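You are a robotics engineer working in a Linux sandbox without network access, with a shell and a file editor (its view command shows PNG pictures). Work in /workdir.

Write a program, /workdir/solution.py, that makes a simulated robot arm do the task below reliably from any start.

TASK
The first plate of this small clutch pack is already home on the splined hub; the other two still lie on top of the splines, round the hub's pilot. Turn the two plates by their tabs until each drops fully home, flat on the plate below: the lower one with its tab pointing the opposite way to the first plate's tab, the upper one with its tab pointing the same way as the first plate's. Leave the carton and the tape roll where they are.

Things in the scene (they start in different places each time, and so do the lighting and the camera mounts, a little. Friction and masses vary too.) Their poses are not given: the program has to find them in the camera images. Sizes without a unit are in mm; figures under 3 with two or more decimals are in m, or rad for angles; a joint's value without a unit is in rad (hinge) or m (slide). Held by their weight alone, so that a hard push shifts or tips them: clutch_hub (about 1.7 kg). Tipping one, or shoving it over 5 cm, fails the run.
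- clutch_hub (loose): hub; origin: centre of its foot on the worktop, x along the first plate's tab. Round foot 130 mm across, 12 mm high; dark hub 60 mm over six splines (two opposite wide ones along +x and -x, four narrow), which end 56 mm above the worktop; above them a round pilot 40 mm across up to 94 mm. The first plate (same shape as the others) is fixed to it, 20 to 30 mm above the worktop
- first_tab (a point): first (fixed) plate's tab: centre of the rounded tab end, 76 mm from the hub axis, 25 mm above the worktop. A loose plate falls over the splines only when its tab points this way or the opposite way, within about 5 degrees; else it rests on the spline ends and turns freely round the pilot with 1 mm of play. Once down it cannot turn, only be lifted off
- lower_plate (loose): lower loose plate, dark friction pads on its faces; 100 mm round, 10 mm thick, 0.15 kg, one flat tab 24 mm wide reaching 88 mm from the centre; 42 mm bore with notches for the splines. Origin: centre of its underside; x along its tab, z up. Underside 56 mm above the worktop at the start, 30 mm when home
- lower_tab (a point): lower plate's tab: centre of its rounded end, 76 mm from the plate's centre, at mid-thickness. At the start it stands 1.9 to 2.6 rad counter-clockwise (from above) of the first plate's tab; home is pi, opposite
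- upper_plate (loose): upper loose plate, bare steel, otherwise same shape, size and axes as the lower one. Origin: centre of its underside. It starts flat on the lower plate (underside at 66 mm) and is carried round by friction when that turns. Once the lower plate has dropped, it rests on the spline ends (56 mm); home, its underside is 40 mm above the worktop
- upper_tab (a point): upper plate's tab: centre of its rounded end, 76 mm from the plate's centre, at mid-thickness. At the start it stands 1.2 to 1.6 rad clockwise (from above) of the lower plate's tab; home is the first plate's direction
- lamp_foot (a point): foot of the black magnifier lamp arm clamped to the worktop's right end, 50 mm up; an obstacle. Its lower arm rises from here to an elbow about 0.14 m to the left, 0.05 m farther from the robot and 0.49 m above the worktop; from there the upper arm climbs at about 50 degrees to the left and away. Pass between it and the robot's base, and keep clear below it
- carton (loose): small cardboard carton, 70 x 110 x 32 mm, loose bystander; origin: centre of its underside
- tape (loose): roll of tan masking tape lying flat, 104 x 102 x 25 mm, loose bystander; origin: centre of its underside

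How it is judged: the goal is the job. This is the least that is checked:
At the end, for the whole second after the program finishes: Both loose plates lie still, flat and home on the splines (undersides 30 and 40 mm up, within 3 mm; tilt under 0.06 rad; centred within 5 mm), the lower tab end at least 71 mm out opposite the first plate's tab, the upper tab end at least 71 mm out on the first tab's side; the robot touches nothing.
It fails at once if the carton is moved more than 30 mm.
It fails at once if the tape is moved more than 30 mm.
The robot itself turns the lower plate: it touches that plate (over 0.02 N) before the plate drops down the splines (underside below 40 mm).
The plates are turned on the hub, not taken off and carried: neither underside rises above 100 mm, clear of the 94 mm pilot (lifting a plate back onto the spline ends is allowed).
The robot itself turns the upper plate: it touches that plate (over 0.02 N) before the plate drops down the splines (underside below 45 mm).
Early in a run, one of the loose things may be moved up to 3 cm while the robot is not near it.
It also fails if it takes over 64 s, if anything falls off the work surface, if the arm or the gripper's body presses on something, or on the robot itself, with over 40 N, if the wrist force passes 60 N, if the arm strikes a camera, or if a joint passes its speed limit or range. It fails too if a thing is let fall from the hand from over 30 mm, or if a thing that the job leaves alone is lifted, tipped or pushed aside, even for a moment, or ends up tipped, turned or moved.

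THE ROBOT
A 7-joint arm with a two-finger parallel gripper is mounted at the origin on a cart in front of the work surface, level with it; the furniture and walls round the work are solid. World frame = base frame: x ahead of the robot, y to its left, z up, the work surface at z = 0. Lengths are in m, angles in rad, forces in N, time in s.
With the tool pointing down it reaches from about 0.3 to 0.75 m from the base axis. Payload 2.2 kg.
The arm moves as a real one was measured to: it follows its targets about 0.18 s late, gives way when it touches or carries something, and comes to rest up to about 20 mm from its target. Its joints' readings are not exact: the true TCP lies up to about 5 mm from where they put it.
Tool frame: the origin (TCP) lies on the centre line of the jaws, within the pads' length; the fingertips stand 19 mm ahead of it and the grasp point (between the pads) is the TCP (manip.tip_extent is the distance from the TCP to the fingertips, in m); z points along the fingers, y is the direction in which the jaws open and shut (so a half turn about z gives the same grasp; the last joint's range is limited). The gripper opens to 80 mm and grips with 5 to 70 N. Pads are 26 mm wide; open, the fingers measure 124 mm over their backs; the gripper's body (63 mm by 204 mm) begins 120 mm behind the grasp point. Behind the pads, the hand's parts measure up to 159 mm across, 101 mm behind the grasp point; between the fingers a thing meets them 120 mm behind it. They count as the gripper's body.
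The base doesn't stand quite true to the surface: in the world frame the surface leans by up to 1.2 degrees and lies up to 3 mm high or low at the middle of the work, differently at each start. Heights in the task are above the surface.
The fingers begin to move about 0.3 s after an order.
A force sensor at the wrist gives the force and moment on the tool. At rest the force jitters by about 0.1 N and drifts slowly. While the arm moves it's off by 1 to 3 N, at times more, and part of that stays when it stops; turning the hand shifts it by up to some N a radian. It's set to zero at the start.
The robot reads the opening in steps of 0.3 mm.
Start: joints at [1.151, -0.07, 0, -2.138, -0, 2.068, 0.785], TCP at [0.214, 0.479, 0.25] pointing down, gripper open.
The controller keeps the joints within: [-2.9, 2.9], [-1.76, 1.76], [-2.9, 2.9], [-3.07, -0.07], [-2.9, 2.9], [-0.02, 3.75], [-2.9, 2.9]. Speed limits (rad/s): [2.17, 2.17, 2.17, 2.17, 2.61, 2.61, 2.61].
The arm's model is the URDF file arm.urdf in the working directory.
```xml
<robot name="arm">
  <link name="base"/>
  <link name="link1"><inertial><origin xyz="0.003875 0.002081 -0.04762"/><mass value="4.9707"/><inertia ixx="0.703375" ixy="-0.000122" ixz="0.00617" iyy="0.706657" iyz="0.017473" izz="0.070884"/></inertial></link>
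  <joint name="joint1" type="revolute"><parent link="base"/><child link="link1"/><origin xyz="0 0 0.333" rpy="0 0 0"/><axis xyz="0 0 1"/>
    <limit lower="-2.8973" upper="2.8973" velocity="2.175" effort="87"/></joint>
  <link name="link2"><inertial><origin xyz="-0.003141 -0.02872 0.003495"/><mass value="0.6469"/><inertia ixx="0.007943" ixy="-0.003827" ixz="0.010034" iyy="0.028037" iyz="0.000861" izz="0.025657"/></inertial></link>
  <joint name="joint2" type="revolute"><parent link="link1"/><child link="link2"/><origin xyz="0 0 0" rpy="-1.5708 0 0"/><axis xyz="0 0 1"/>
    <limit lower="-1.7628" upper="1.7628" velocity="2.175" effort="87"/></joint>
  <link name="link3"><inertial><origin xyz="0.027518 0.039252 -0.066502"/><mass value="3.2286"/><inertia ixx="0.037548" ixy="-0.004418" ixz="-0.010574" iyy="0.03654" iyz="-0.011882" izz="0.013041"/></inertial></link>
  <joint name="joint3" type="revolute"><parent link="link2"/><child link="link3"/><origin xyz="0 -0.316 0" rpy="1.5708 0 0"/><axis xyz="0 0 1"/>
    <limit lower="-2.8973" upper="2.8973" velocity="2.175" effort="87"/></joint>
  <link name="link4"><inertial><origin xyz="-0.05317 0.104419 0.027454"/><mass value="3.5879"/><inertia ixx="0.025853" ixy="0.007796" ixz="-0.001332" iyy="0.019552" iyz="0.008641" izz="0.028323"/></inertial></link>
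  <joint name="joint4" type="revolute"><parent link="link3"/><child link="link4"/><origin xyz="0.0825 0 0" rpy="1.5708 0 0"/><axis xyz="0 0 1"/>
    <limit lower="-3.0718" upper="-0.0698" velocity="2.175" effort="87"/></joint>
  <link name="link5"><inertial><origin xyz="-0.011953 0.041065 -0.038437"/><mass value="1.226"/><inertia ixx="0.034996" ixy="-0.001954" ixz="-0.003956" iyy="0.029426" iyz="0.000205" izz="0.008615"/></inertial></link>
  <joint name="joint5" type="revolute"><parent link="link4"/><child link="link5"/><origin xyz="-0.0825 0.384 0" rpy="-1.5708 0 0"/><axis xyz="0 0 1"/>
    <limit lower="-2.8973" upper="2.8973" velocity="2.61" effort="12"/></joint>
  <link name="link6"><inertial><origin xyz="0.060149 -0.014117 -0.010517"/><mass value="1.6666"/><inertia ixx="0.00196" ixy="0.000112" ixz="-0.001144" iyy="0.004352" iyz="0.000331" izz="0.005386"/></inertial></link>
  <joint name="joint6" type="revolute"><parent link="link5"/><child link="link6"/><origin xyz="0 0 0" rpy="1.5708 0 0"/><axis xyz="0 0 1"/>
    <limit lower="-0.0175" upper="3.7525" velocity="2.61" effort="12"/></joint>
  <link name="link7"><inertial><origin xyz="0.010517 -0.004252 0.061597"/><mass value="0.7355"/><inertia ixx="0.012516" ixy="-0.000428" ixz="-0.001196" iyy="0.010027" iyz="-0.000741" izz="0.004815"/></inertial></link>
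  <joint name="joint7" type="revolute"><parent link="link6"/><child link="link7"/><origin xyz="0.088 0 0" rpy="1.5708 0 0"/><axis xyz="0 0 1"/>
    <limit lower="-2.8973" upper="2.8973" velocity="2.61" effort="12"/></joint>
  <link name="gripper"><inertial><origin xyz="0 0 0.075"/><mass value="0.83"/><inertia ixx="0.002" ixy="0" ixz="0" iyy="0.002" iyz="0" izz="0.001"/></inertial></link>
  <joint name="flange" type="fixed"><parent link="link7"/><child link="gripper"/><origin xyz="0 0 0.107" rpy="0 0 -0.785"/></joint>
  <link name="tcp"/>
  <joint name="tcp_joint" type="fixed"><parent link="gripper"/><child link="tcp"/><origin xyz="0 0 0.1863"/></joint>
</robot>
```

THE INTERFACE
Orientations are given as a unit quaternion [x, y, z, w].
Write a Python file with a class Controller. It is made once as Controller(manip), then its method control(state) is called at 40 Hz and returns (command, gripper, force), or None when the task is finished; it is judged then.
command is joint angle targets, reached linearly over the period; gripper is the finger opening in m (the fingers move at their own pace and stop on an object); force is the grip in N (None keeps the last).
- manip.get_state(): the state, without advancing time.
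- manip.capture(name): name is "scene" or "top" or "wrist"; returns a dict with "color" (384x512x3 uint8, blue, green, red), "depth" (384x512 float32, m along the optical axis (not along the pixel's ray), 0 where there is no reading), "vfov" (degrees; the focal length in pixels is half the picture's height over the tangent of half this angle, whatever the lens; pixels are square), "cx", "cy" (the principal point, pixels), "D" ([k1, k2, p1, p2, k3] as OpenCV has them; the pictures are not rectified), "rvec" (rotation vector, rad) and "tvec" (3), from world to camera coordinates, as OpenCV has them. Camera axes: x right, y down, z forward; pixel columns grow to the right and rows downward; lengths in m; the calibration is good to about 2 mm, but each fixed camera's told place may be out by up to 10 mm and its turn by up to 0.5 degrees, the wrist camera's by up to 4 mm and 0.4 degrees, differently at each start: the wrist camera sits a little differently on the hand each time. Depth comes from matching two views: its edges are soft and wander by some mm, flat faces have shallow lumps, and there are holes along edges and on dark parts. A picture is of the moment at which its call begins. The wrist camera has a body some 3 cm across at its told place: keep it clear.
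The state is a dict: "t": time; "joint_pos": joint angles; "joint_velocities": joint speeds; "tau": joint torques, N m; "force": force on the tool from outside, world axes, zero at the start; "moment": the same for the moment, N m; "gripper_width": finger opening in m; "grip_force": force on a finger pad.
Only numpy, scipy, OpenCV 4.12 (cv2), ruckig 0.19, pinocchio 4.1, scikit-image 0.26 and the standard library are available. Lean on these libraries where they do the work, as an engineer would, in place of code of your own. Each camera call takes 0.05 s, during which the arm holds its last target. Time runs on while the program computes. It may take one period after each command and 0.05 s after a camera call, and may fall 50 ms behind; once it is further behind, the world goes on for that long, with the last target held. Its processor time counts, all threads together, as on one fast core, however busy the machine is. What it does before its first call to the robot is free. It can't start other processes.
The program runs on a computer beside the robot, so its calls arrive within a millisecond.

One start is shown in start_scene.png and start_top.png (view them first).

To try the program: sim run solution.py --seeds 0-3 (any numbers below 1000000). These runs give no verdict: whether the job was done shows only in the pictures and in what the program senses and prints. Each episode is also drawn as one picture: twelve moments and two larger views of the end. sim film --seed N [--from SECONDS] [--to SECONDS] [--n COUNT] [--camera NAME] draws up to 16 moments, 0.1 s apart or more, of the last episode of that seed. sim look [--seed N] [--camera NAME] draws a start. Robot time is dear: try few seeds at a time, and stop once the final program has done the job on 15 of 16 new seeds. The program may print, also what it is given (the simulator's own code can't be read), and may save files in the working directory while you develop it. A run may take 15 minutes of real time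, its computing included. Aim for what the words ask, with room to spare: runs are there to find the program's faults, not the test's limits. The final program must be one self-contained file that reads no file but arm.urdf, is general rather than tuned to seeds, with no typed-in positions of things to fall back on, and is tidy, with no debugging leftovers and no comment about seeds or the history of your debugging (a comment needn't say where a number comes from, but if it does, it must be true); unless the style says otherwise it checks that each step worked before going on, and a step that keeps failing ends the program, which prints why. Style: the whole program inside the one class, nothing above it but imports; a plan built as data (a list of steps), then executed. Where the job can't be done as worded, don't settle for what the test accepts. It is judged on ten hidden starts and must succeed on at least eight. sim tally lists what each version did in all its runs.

View /workdir/start_scene.png

View /workdir/start_top.png

```bash
cd /workdir; ls -la; sim --help; sim run --help; sim look --help; sim film --help; nproc; python -V
```

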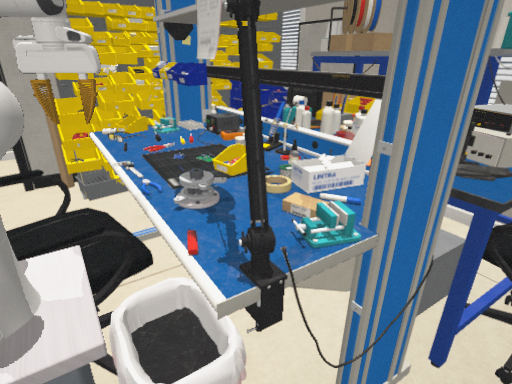

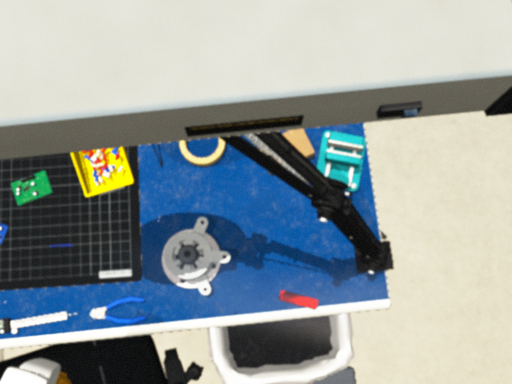

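```text
total 640
drwxr-xr-x  3 agent agent   4096 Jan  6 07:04 .
drwxr-xr-x 23 root  root    4096 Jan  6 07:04 ..
-rw-r--r--  1 agent agent   3568 Jan  1  1970 arm.urdf
drwxr-xr-x  2 agent agent   4096 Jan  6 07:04 pics
-rw-r--r--  1 agent agent 341173 Jan  1  1970 start_scene.png
-rw-r--r--  1 agent agent 294380 Jan  1  1970 start_top.png
usage: sim [-h] {run,look,film,tally} ...

positional arguments:
  {run,look,film,tally}

options:
  -h, --help            show this help message and exit
usage: sim run [-h] [--seeds SEEDS] [--film] program

positional arguments:
  program

options:
  -h, --help     show this help message and exit
  --seeds SEEDS
  --film
usage: sim look [-h] [--seed SEED] [--camera CAMERA]

options:
  -h, --help       show this help message and exit
  --seed SEED
  --camera CAMERA
usage: sim film [-h] [--seed SEED] [--from START] [--to STOP] [--n N]
                [--camera CAMERA]

options:
  -h, --help       show this help message and exit
  --seed SEED
  --from START
  --to STOP
  --n N
  --camera CAMERA
4
Python 3.13.15
```

```bash
cd /workdir; ls pics; for s in 1 2 3; do sim look --seed $s --camera top; done; sim look --seed 1 --camera wrist; sim look --seed 1; ls pics; python -c "import cv2,pinocchio,ruckig,scipy;print('ok')"; python -c "import matplotlib"
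```

```text
picture: /workdir/pics/look_1.png
picture: /workdir/pics/look_2.png
picture: /workdir/pics/look_3.png
picture: /workdir/pics/look_4.png
picture: /workdir/pics/look_5.png
look_1.png
look_2.png
look_3.png
look_4.png
look_5.png
ok
Traceback (most recent call last):
  File "<string>", line 1, in <module>
    import matplotlib
ModuleNotFoundError: No module named 'matplotlib'
```

```bash
cd /workdir; python -c "
import cv2,numpy as np
im=[cv2.imread(f'pics/look_{i}.png') for i in range(1,6)]
print([i.shape for i in im])
im=[cv2.resize(i,(640,480)) for i in im]+[np.zeros((480,640,3),np.uint8)]
cv2.imwrite('m.png',np.vstack([np.hstack(im[:3]),np.hstack(im[3:])]))"
```

View /workdir/m.png

```text
[(384, 512, 3), (384, 512, 3), (384, 512, 3), (384, 512, 3), (384, 512, 3)]
```

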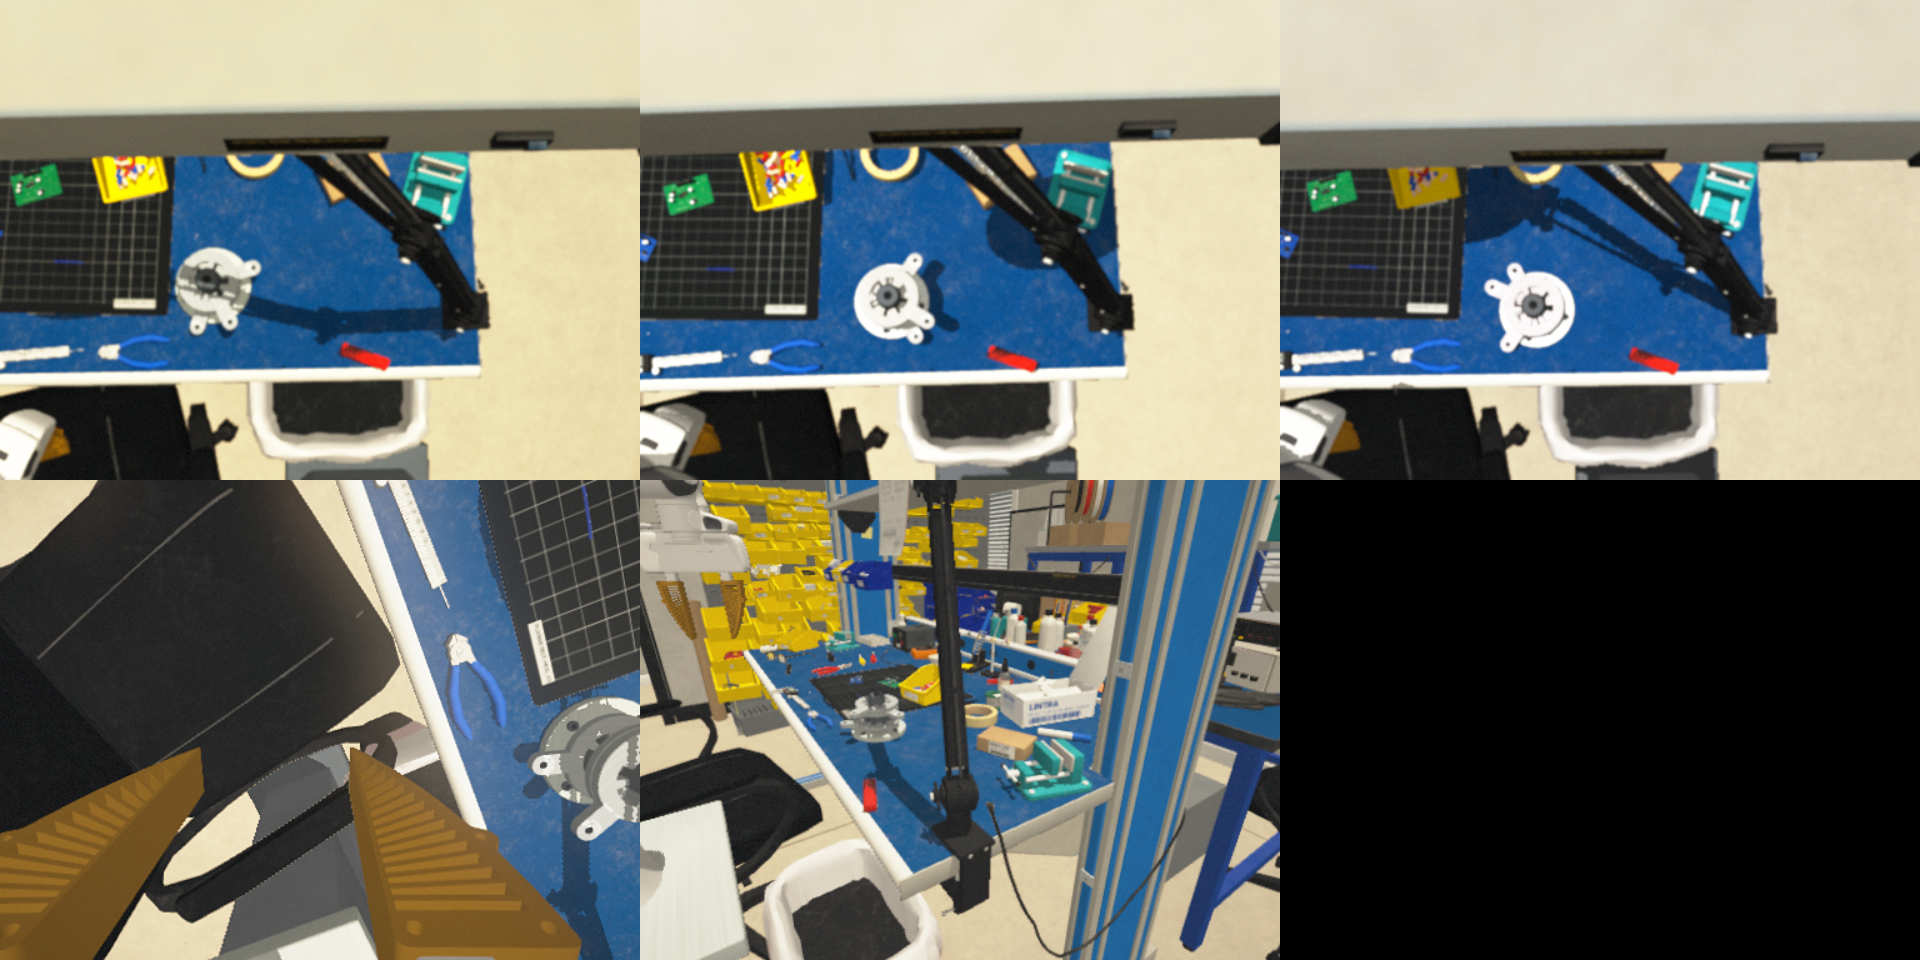

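```bash
cd /workdir; mkdir -p data; cat > cap.py <<'E'
import pickle, time, numpy as np, os
class Controller:
    def __init__(s, manip):
        s.m=manip
    def control(s, state):
        d={n:s.m.capture(n) for n in ('top','scene','wrist')}
        d['state']=state
        n=len([f for f in os.listdir('data') if f.startswith('start')])
        pickle.dump(d,open(f'data/start{n}.pkl','wb'))
        print(state, s.m.tip_extent, [a for a in dir(s.m) if a[0]!='_'])
        for k in ('top','scene','wrist'):
            print(k,{a:b for a,b in d[k].items() if a not in('color','depth')})
        return None
E
sim run cap.py --seeds 0-3; ls data
```

```text
seed 0: ran (1.45 s)
  peaks (forces smoothed over 0.04 s; joint_speed as a share of its limit): {'wrist_N': 0.04, 'joint_speed': 0.0}
  printed:
    {'t': 0.0, 'joint_pos': array([ 1.15099892e+00, -6.30611136e-02,  2.21465342e-06, -2.13756985e+00,
           -4.70790650e-07,  2.06802820e+00,  7.85002295e-01]), 'joint_velocities': array([-0.00195129, -0.00116959, -0.00182621, -0.00034374,  0.0007461 ,
            0.00339546,  0.00010333]), 'tau': array([ -0.16364688, -29.25781973,  -0.19359767,  23.19937059,
             0.55420802,   2.5549811 ,  -0.04808512]), 'force': array([0., 0., 0.]), 'moment': array([-0.00200417, -0.00129637, -0.00301459]), 'grip_force': 0.0, 'gripper_width': 0.080352} 0.019 ['PlanningError', 'capture', 'get_state', 'tip_extent']
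    top {'vfov': 33.85586598734058, 'cx': 253.3347343607158, 'cy': 191.23902826666477, 'D': array([-0.03024887,  0.        ,  0.        ,  0.        ,  0.        ]), 'rvec': array([ 2.11474039, -2.11715638,  0.19553478]), 'tvec': array([0.11988408, 0.59631942, 1.27438066])}
    scene {'vfov': 62.791567272736394, 'cx': 247.9983599990675, 'cy': 189.97989160730333, 'D': array([0.01052753, 0.        , 0.        , 0.        , 0.        ]), 'rvec': array([ 1.87905728, -0.5730446 ,  0.33441198]), 'tvec': array([-0.42776274,  0.22769312,  0.52206474])}
    wrist {'vfov': 66.89185217439672, 'cx': 255.3835111337575, 'cy': 189.30099511531384, 'D': array([0.01541696, 0.        , 0.        , 0.        , 0.        ]), 'rvec': array([-2.81010787,  0.597837  ,  0.08331183]), 'tvec': array([-0.02088441,  0.46833885,  0.56021563])}
seed 1: ran (1.45 s)
  peaks (forces smoothed over 0.04 s; joint_speed as a share of its limit): {'wrist_N': 0.04, 'joint_speed': 0.0}
  printed:
    {'t': 0.0, 'joint_pos': array([ 1.15100019e+00, -6.30095700e-02,  2.37459576e-07, -2.13756590e+00,
           -9.60113216e-07,  2.06804184e+00,  7.84999479e-01]), 'joint_velocities': array([-0.00180137, -0.00074448,  0.00226443,  0.00152383,  0.00114344,
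            0.0014655 ,  0.00085609]), 'tau': array([ -0.45466476, -28.76566173,  -0.48608496,  23.36190115,
             0.57963022,   2.60690856,  -0.04835496]), 'force': array([0., 0., 0.]), 'moment': array([ 0.00297482, -0.00680626,  0.0020137 ]), 'grip_force': 0.0, 'gripper_width': 0.080352} 0.019 ['PlanningError', 'capture', 'get_state', 'tip_extent']
    top {'vfov': 33.85586598734058, 'cx': 253.3347343607158, 'cy': 191.23902826666477, 'D': array([-0.03024887,  0.        ,  0.        ,  0.        ,  0.        ]), 'rvec': array([ 2.12350896, -2.16358836,  0.16819365]), 'tvec': array([0.11859362, 0.55812071, 1.28971539])}
    scene {'vfov': 62.791567272736394, 'cx': 247.9983599990675, 'cy': 189.97989160730333, 'D': array([0.01052753, 0.        , 0.        , 0.        , 0.        ]), 'rvec': array([ 1.9054959 , -0.56908785,  0.35395114]), 'tvec': array([-0.4455636 ,  0.23119521,  0.49474885])}
    wrist {'vfov': 66.89185217439672, 'cx': 255.3835111337575, 'cy': 189.30099511531384, 'D': array([0.01541696, 0.        , 0.        , 0.        , 0.        ]), 'rvec': array([-2.81007415,  0.5978298 ,  0.08332019]), 'tvec': array([-0.02088676,  0.46833219,  0.56020992])}
seed 2: ran (1.45 s)
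  peaks (forces smoothed over 0.04 s; joint_speed as a share of its limit): {'wrist_N': 0.05, 'joint_speed': 0.0}
  printed:
    {'t': 0.0, 'joint_pos': array([ 1.15100203e+00, -6.30712995e-02,  1.12167543e-06, -2.13757111e+00,
           -1.43236761e-06,  2.06802882e+00,  7.85000398e-01]), 'joint_velocities': array([ 0.00138189,  0.00075285,  0.0015285 , -0.00106781,  0.00102614,
            0.00092174,  0.000334  ]), 'tau': array([ -0.09189834, -29.36024147,  -0.1480737 ,  23.16836363,
             0.5624417 ,   2.54751485,  -0.07976806]), 'force': array([0., 0., 0.]), 'moment': array([ 0.0007492 ,  0.00390862, -0.00212878]), 'grip_force': 0.0, 'gripper_width': 0.080352} 0.019 ['PlanningError', 'capture', 'get_state', 'tip_extent']
    top {'vfov': 33.85586598734058, 'cx': 253.3347343607158, 'cy': 191.23902826666477, 'D': array([-0.03024887,  0.        ,  0.        ,  0.        ,  0.        ]), 'rvec': array([ 2.07654939, -2.14367084,  0.18367618]), 'tvec': array([0.12657671, 0.57768508, 1.29787279])}
    scene {'vfov': 62.791567272736394, 'cx': 247.9983599990675, 'cy': 189.97989160730333, 'D': array([0.01052753, 0.        , 0.        , 0.        , 0.        ]), 'rvec': array([ 1.89741106, -0.54907409,  0.36671968]), 'tvec': array([-0.43397375,  0.20538885,  0.52034086])}
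    wrist {'vfov': 66.89185217439672, 'cx': 255.3835111337575, 'cy': 189.30099511531384, 'D': array([0.01541696, 0.        , 0.        , 0.        , 0.        ]), 'rvec': array([-2.81011379,  0.59783895,  0.08331004]), 'tvec': array([-0.02089595,  0.46833642,  0.56022294])}
seed 3: ran (1.45 s)
  peaks (forces smoothed over 0.04 s; joint_speed as a share of its limit): {'wrist_N': 0.04, 'joint_speed': 0.0}
  printed:
    {'t': 0.0, 'joint_pos': array([ 1.15100058e+00, -6.30694535e-02, -7.87299234e-05, -2.13757259e+00,
            2.10630563e-06,  2.06802794e+00,  7.85000925e-01]), 'joint_velocities': array([ 0.00026993,  0.00041677, -0.00035719, -0.001339  , -0.00010657,
           -0.00141527,  0.00011224]), 'tau': array([  0.45968246, -29.32564756,   0.41906905,  23.14493306,
             0.57359746,   2.56506228,  -0.04507679]), 'force': array([0., 0., 0.]), 'moment': array([-0.00197987, -0.00275238, -0.00420887]), 'grip_force': 0.0, 'gripper_width': 0.080352} 0.019 ['PlanningError', 'capture', 'get_state', 'tip_extent']
    top {'vfov': 33.85586598734058, 'cx': 253.3347343607158, 'cy': 191.23902826666477, 'D': array([-0.03024887,  0.        ,  0.        ,  0.        ,  0.        ]), 'rvec': array([ 2.10127277, -2.12856685,  0.2001626 ]), 'tvec': array([0.11170304, 0.57286849, 1.28773346])}
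    scene {'vfov': 62.791567272736394, 'cx': 247.9983599990675, 'cy': 189.97989160730333, 'D': array([0.01052753, 0.        , 0.        , 0.        , 0.        ]), 'rvec': array([ 1.90454066, -0.49165366,  0.38979306]), 'tvec': array([-0.433475  ,  0.19657017,  0.50935254])}
    wrist {'vfov': 66.89185217439672, 'cx': 255.3835111337575, 'cy': 189.30099511531384, 'D': array([0.01541696, 0.        , 0.        , 0.        , 0.        ]), 'rvec': array([-2.81009103,  0.5979481 ,  0.08333342]), 'tvec': array([-0.02088635,  0.46833747,  0.56021688])}
4 run
start0.pkl
start1.pkl
start2.pkl
start3.pkl
```

```bash
cd /workdir; cat > u.py <<'E'
import cv2,numpy as np,pickle,pinocchio as pin
np.set_printoptions(precision=4,suppress=True,linewidth=150)
def KK(c):
    f=192/np.tan(np.radians(c['vfov'])/2); return np.array([[f,0,c['cx']],[0,f,c['cy']],[0,0,1]])
def cloud(c):
    v,u=np.mgrid[:384,:512]
    n=cv2.undistortPoints(np.stack([u,v],-1).reshape(-1,1,2).astype(float),KK(c),c['D']).reshape(384,512,2)
    p=np.dstack([n,np.ones((384,512))])*c['depth'][...,None]
    R=cv2.Rodrigues(c['rvec'])[0]
    P=(p-c['tvec'])@R; P[c['depth']<=0]=np.nan
    return P
def hcol(z,lo=-.01,hi=.11):
    im=cv2.applyColorMap((np.clip((np.nan_to_num(z,nan=lo)-lo)/(hi-lo),0,1)*255).astype(np.uint8),cv2.COLORMAP_TURBO); im[np.isnan(z)]=0; return im
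M=pin.buildModelFromUrdf('arm.urdf');Dd=M.createData();F=M.getFrameId('tcp')
def fk(q):
    pin.framesForwardKinematics(M,Dd,np.array(q));return Dd.oMf[F].homogeneous.copy()
E
python -c "
from u import *
rows=[]
for i in range(4):
    d=pickle.load(open(f'data/start{i}.pkl','rb'))
    for k in ('top','scene','wrist'):
        c=d[k];R=cv2.Rodrigues(c['rvec'])[0];print(k,-R.T@c['tvec'],R[2])
    T=fk(d['state']['joint_pos']);C=np.eye(4);C[:3,:3]=R.T;C[:3,3]=-R.T@c['tvec']
    if i==0:print(T);print(np.linalg.inv(T)@C)
    P=cloud(d['top'])
    if i==0:
        for uv in [(190,257),(370,260),(202,150),(300,145),(100,170),(200,315),(330,200),(250,135),(250,100),(250,50),(340,160)]: print(uv,P[uv[1],uv[0]])
    sl=np.s_[170:310,110:280]
    if i<3: rows.append(np.hstack([cv2.resize(x,(512,384),interpolation=cv2.INTER_NEAREST) for x in (d['top']['color'][sl],hcol(P[...,2])[sl],hcol(P[...,2],0,.8),hcol(cloud(d['wrist'])[...,2]))]))
cv2.imwrite('m.png',np.vstack(rows))
"
```

View /workdir/m.png

```text
top [0.3121 0.096  1.3756] [ 0.1949  0.0062 -0.9808]
scene [ 0.1566 -0.5583  0.387 ] [ 0.4847  0.7938 -0.3672]
wrist [0.2646 0.5414 0.4128] [-0.1107 -0.2465 -0.9628]
[[ 0.4076  0.9131 -0.0027  0.2139]
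 [ 0.9131 -0.4076 -0.0059  0.4791]
 [-0.0065 -0.     -1.      0.2466]
 [ 0.      0.      0.      1.    ]]
[[ 0.0005 -0.9645 -0.2639  0.0766]
 [ 1.      0.0006 -0.0006  0.0209]
 [ 0.0007 -0.2639  0.9645 -0.1667]
 [ 0.      0.      0.      1.    ]]
(190, 257) [0.4347 0.2371 0.0696]
(370, 260) [ 0.4244 -0.1367  0.0598]
(202, 150) [0.6809 0.2189 0.004 ]
(300, 145) [nan nan nan]
(100, 170) [0.638  0.4476 0.0042]
(200, 315) [ 0.3191  0.2927 -0.7667]
(330, 200) [ 0.472  -0.0064  0.5006]
(250, 135) [0.5232 0.1037 0.6559]
(250, 100) [0.4311 0.0993 1.0394]
(250, 50) [0.4601 0.099  1.0415]
(340, 160) [ 0.6446 -0.0854  0.039 ]
top [0.3574 0.115  1.3594] [ 0.1522 -0.0052 -0.9883]
scene [ 0.184  -0.5515  0.3984] [ 0.4909  0.779  -0.3901]
wrist [0.2646 0.5415 0.4128] [-0.1106 -0.2465 -0.9628]
top [0.3199 0.0848 1.3873] [ 0.193   0.0172 -0.9811]
scene [ 0.1522 -0.574   0.3855] [ 0.493   0.7842 -0.3769]
wrist [0.2646 0.5415 0.4129] [-0.1106 -0.2465 -0.9628]
top [0.3406 0.1075 1.3662] [ 0.192   0.0088 -0.9814]
scene [ 0.1597 -0.5759  0.3876] [ 0.4854  0.7922 -0.3699]
wrist [0.2646 0.5415 0.4128] [-0.1106 -0.2465 -0.9628]
```

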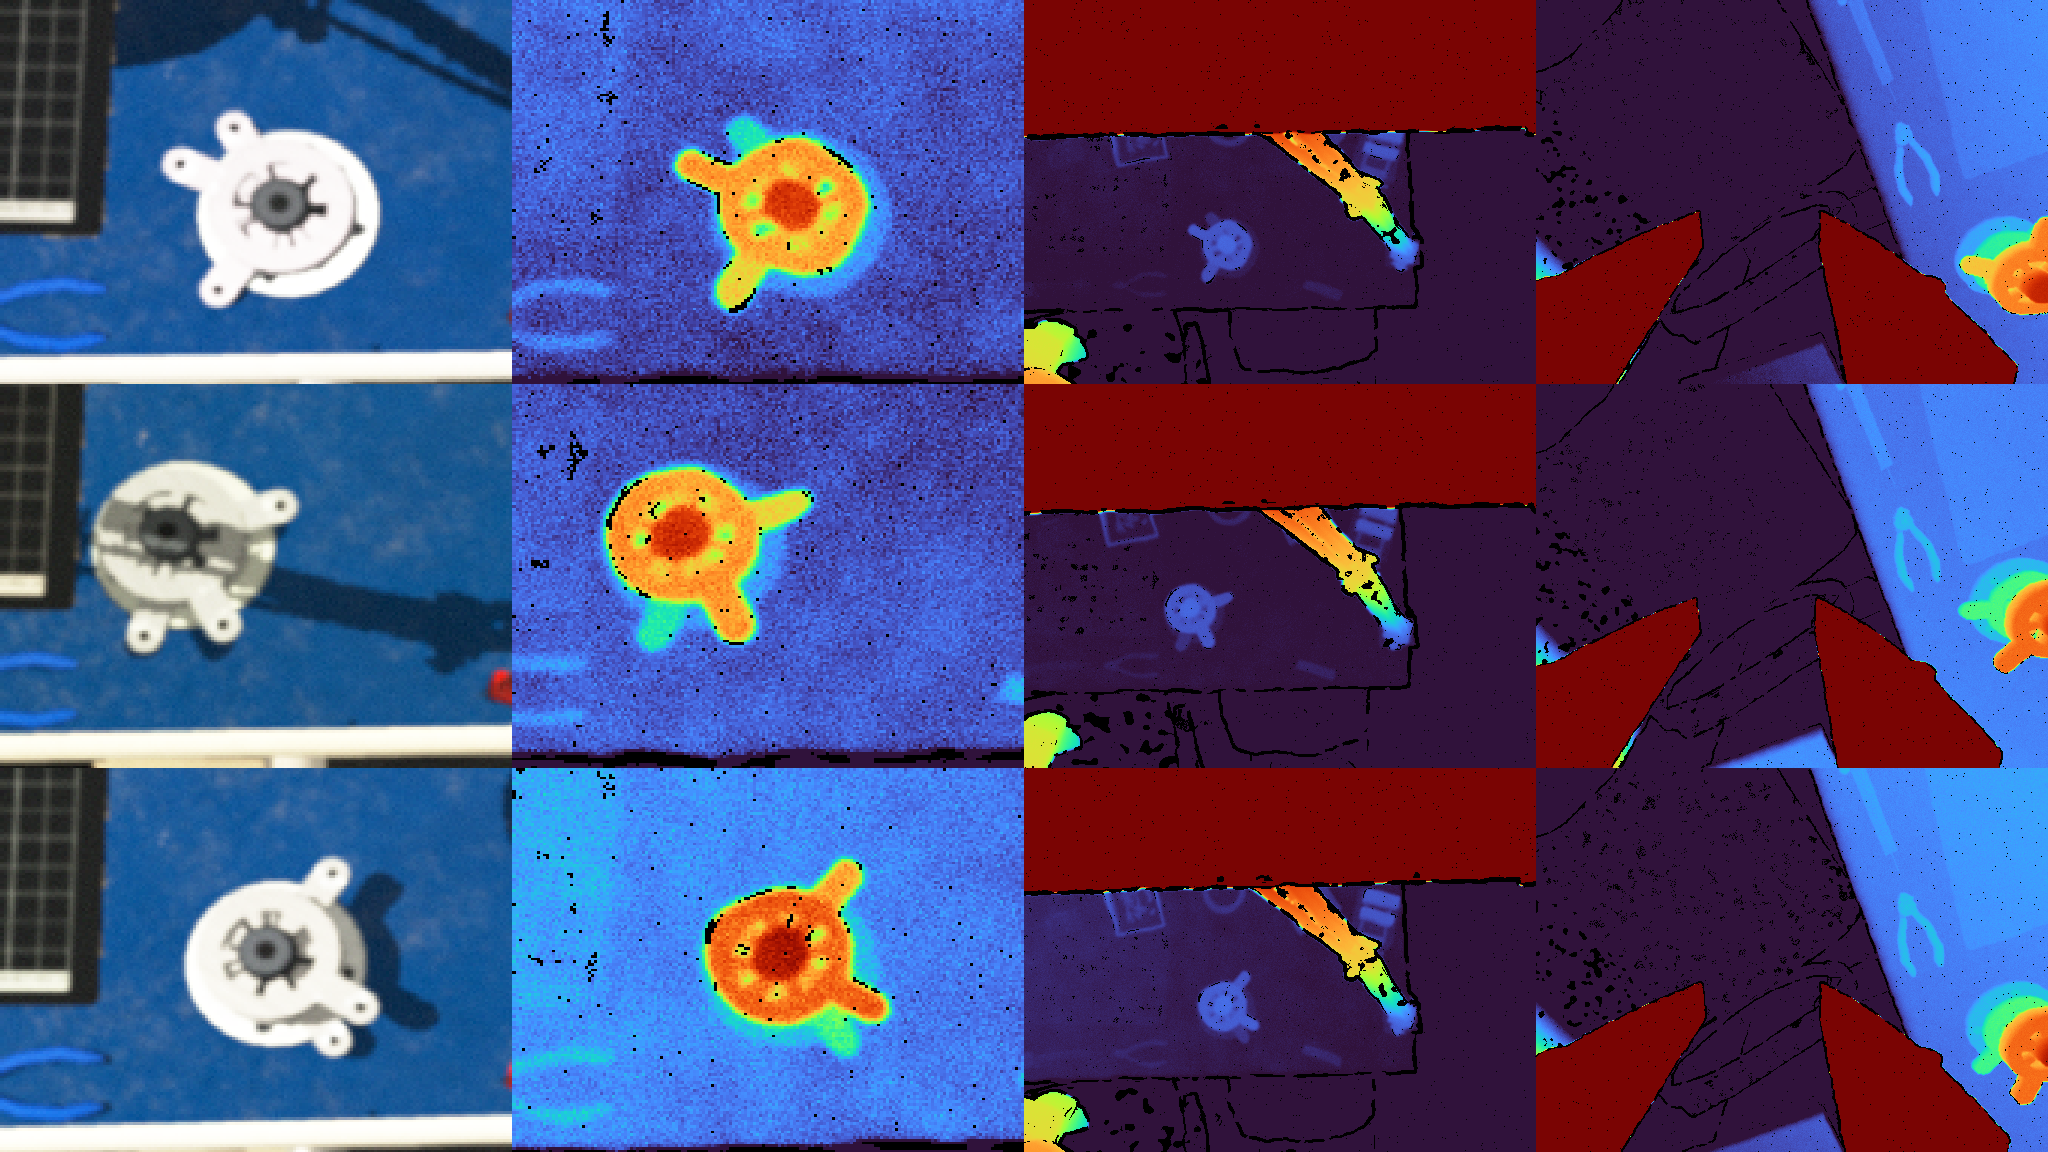

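```bash
cd /workdir; python -c "
from u import *
ims=[]
for i in range(2):
    d=pickle.load(open(f'data/start{i}.pkl','rb'))
    P=np.vstack([cloud(d[k]).reshape(-1,3) for k in ('top','scene')]);P=P[np.isfinite(P[:,0])]
    P=P[(P[:,2]>.02)&(P[:,2]<.95)&(P[:,0]>-.1)&(P[:,0]<1.1)&(P[:,1]>-.3)&(P[:,1]<.9)]
    P=P[np.argsort(P[:,2])]
    im=np.zeros((600,600,3),np.uint8);c=hcol(P[:,2][None],0,1)[0]
    im[((1.1-P[:,0])*499).astype(int),((.9-P[:,1])*499).astype(int)]=c
    im2=np.zeros((600,600,3),np.uint8);Q=P[(P[:,0]>.3)&(P[:,0]<.75)]
    im2[((1.1-Q[:,2])*499).astype(int),((.9-Q[:,1])*499).astype(int)]=hcol(Q[:,0][None],.3,.75)[0]
    for k in range(0,600,50):
        for m in(im,im2): m[k,::4]=120;m[::4,k]=120
    ims.append(np.hstack([im,im2]))
    T=fk(d['state']['joint_pos']);W=cloud(d['wrist']).reshape(-1,3);W=(W[np.isfinite(W[:,0])]-T[:3,3])@T[:3,:3];W=W[W[:,2]<.04]
    for z in np.arange(-.03,.026,.005):
        s=W[(abs(W[:,2]-z)<.001)&(W[:,1]>0)]; s2=W[(abs(W[:,2]-z)<.001)&(W[:,1]<0)]
        if len(s)and len(s2):print(round(z,3),s.min(0)[:2],s.max(0)[:2],s2.min(0)[:2],s2.max(0)[:2])
cv2.imwrite('m.png',np.vstack(ims))
"
```

View /workdir/m.png

```text
-0.03 [-0.0629  0.0395] [0.0117 0.1475] [-0.0196 -0.0708] [ 0.0121 -0.0393]
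-0.025 [-0.0709  0.0396] [0.0117 0.1027] [-0.0372 -0.0974] [ 0.0116 -0.039 ]
-0.02 [-0.0644  0.0395] [0.0114 0.1478] [-0.029  -0.0978] [ 0.0115 -0.0392]
-0.015 [-0.0098  0.0395] [0.0114 0.0646] [-0.0382 -0.1064] [ 0.0117 -0.0394]
-0.01 [-0.0176  0.0395] [0.0113 0.071 ] [-0.0358 -0.1034] [ 0.0114 -0.0394]
-0.005 [-0.0112  0.0395] [0.0117 0.0791] [-0.0471 -0.1039] [ 0.0115 -0.0396]
0.0 [-0.0953  0.0393] [0.0115 0.066 ] [-0.0147 -0.0607] [ 0.0114 -0.0394]
0.005 [-0.0279  0.0397] [0.0115 0.1062] [-0.0269 -0.064 ] [ 0.0117 -0.0394]
0.01 [-0.023   0.0399] [0.0117 0.0484] [-0.0169 -0.0779] [ 0.0113 -0.0392]
0.015 [-0.0055  0.0401] [0.0095 0.0407] [-0.0181 -0.0763] [ 0.0108 -0.0406]
0.02 [-0.0271  0.0407] [0.0078 0.048 ] [-0.0032 -0.0488] [ 0.0074 -0.0424]
0.025 [-0.0237  0.0407] [0.008  0.0945] [-0.0466 -0.0628] [ 0.0061 -0.048 ]
-0.03 [-0.0223  0.0368] [0.0099 0.0997] [-0.0222 -0.0667] [ 0.0101 -0.0426]
-0.025 [-0.0286  0.0368] [0.0097 0.0699] [-0.0166 -0.0964] [ 0.0099 -0.0425]
-0.02 [-0.0361  0.0368] [0.0102 0.0696] [-0.0215 -0.112 ] [ 0.0097 -0.0423]
-0.015 [-0.0752  0.0368] [0.0097 0.0609] [-0.026 -0.115] [ 0.0097 -0.0423]
-0.01 [-0.0149  0.0369] [0.0097 0.082 ] [-0.0178 -0.1062] [ 0.0095 -0.0427]
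-0.005 [-0.0194  0.0368] [0.0097 0.0808] [-0.0392 -0.068 ] [ 0.0098 -0.0423]
0.0 [-0.0122  0.0367] [0.0093 0.0698] [-0.0274 -0.1168] [ 0.0095 -0.0422]
0.005 [-0.0223  0.037 ] [0.0093 0.0788] [-0.0346 -0.1149] [ 0.0093 -0.0422]
0.01 [-0.0398  0.037 ] [0.0091 0.0505] [-0.0232 -0.0657] [ 0.0092 -0.0421]
0.015 [-0.0218  0.0376] [0.0088 0.0718] [-0.0231 -0.0775] [ 0.0088 -0.0427]
0.02 [-0.0417  0.0377] [0.0065 0.0417] [-0.0424 -0.0619] [ 0.0074 -0.0446]
0.025 [-0.0406  0.0382] [0.0058 0.042 ] [-0.0292 -0.1269] [-0.0048 -0.0459]
```

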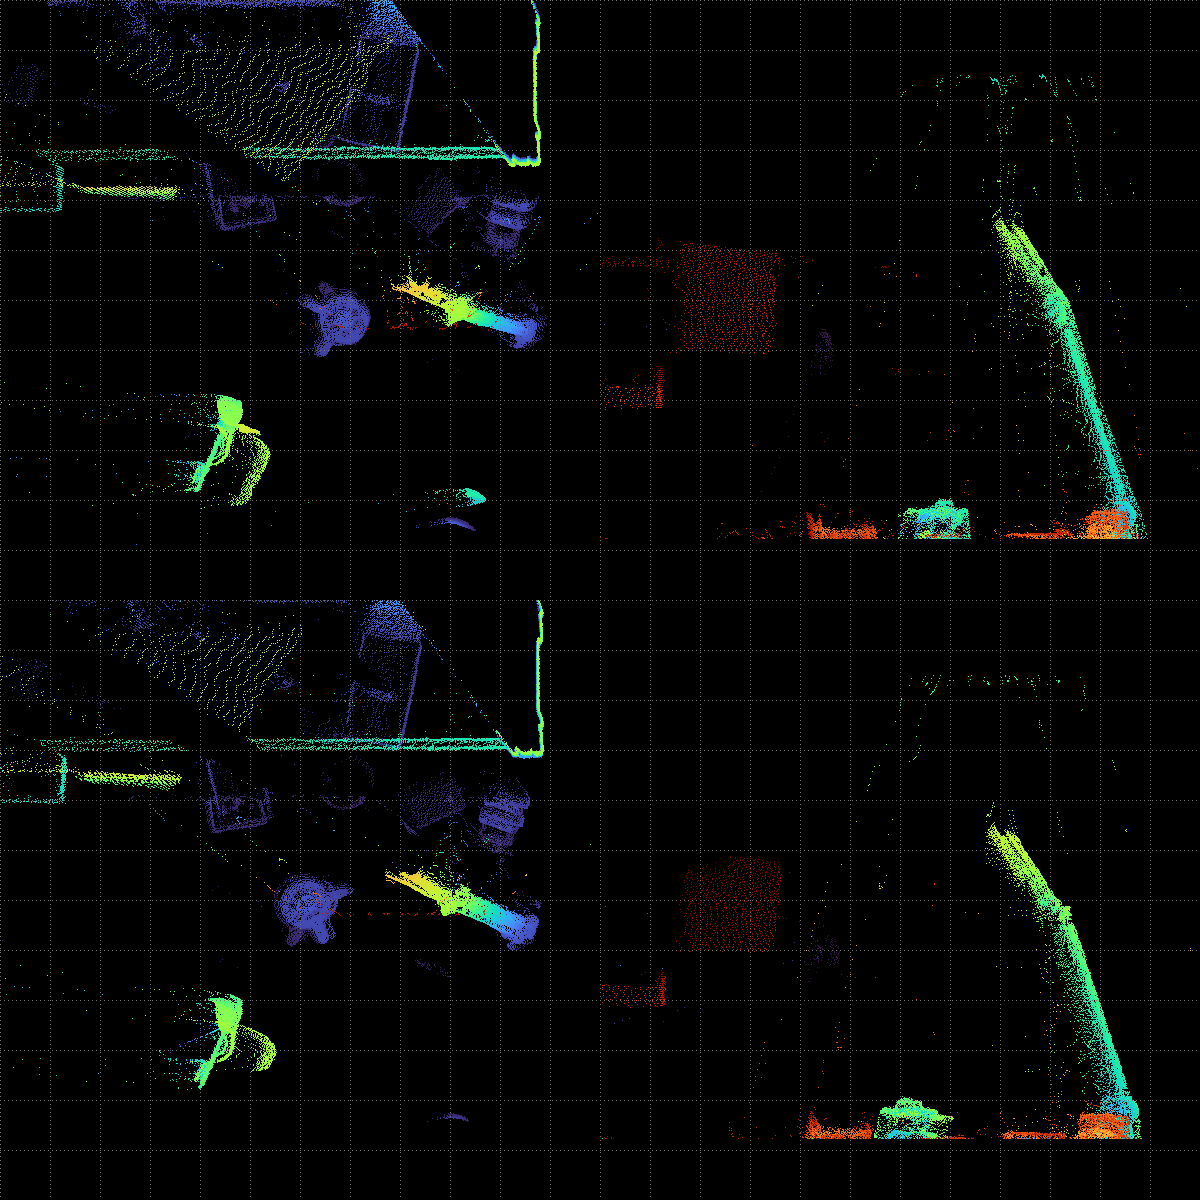

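```bash
cd /workdir; cat > probe.py <<'E'
import pickle, os, numpy as np, cv2, pinocchio as pin
class Controller:
    def __init__(s, manip):
        s.m=manip; s.M=pin.buildModelFromUrdf('arm.urdf'); s.D=s.M.createData(); s.F=s.M.getFrameId('tcp')
        s.g=s.run(); s.log=[]; s.pics=[]; s.w=.08; s.bias=np.zeros(7); s.hist=[]; s.ki=0
    def control(s, state):
        s.s=state; return next(s.g,None)
    def ik(s,p,q):
        c,n=np.cos(p[3]),np.sin(p[3]);R=np.array([[c,n,0],[n,-c,0],[0,0,-1.]]);q=q.copy();k=[0,1,3,4,5,6]
        for _ in range(6):
            J=pin.computeFrameJacobian(s.M,s.D,q,s.F,pin.LOCAL_WORLD_ALIGNED);pin.framesForwardKinematics(s.M,s.D,q);T=s.D.oMf[s.F]
            q[k]+=np.linalg.solve(J[:,k],np.r_[p[:3]-T.translation,pin.log3(R@T.rotation.T)])
        return q
    def tick(s,p):
        s.p=p;s.q=s.ik(p,s.q);s.hist.append(s.q)
        s.bias+=s.ki*.025*(s.hist[max(0,len(s.hist)-8)]-s.s['joint_pos'])
        s.log.append((dict(s.s),s.q,s.bias.copy(),p))
        return s.q+s.bias,s.w,None
    def path(s,f,T):
        for u in np.linspace(0,1,int(T*40)+1)[1:]:
            yield s.tick(f(u**3*(10-15*u+6*u*u)))
    def go(s,p,T):
        a=s.p; yield from s.path(lambda u:a+(np.array(p)-a)*u,T)
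    def hold(s,T): yield from s.go(s.p,T)
    def snap(s,n=1):
        for _ in range(n): s.pics.append((s.m.get_state(),s.m.capture('wrist')))
    def run(s):
        from_top=s.m.capture('top');c=from_top
        f=192/np.tan(np.radians(c['vfov'])/2);v,u=np.mgrid[:384,:512]
        P=(np.dstack([(u-c['cx'])/f,(v-c['cy'])/f,np.ones_like(u)])*c['depth'][...,None]-c['tvec'])@cv2.Rodrigues(c['rvec'])[0]
        P=P[(P[...,2]>.06)&(P[...,2]<.11)&(P[...,0]>.33)&(P[...,0]<.56)&(P[...,1]>.05)&(P[...,1]<.42)];h=np.median(P,0)[:2];print(h)
        s.q=np.array(s.s['joint_pos']);pin.framesForwardKinematics(s.M,s.D,s.q);T=s.D.oMf[s.F]
        s.p=np.r_[T.translation,np.arctan2(T.rotation[1,0],T.rotation[0,0])]
        s.snap()
        a=np.arctan2(h[1],h[0]);e=lambda a:np.array([np.cos(a),np.sin(a)])
        yield from s.go([*(h-.07*e(a)),.19,a],2.);yield from s.hold(1.);s.snap(3)
        s.ki=2.;yield from s.hold(1.5);s.snap()
        s.w=.046
        arc=lambda b:np.r_[h-.072*e(b),.125,b]
        yield from s.go(arc(a),1.2);yield from s.hold(1.);s.snap(2)
        yield from s.path(lambda u:arc(a+1.6*u),3.);yield from s.hold(1.);s.snap()
        yield from s.path(lambda u:arc(a+1.6-.4*u),3.);yield from s.hold(.5)
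        b=a+1.2
        yield from s.go(np.r_[h+.072*e(b),.125,b],1.5);yield from s.hold(1.);s.snap()
        pickle.dump((s.log,s.pics,from_top),open('data/probe_%d.pkl'%(h[1]*1e4),'wb'))
E
sim run probe.py --seeds 0-1; ls data
```

```text
seed 0: ran (18.5 s)
  peaks (forces smoothed over 0.04 s; joint_speed as a share of its limit): {'wrist_N': 0.98, 'joint_speed': 0.43}
  printed:
    [0.50799441 0.21404748]
seed 1: ran (18.5 s)
  peaks (forces smoothed over 0.04 s; joint_speed as a share of its limit): {'wrist_N': 0.8, 'joint_speed': 0.42}
  printed:
    [0.48554336 0.27955804]
seed 0 drawn, picture: /workdir/pics/film_6_0.png
seed 1 drawn, picture: /workdir/pics/film_6_1.png
2 run
probe_2140.pkl
probe_2795.pkl
start0.pkl
start1.pkl
start2.pkl
start3.pkl
```

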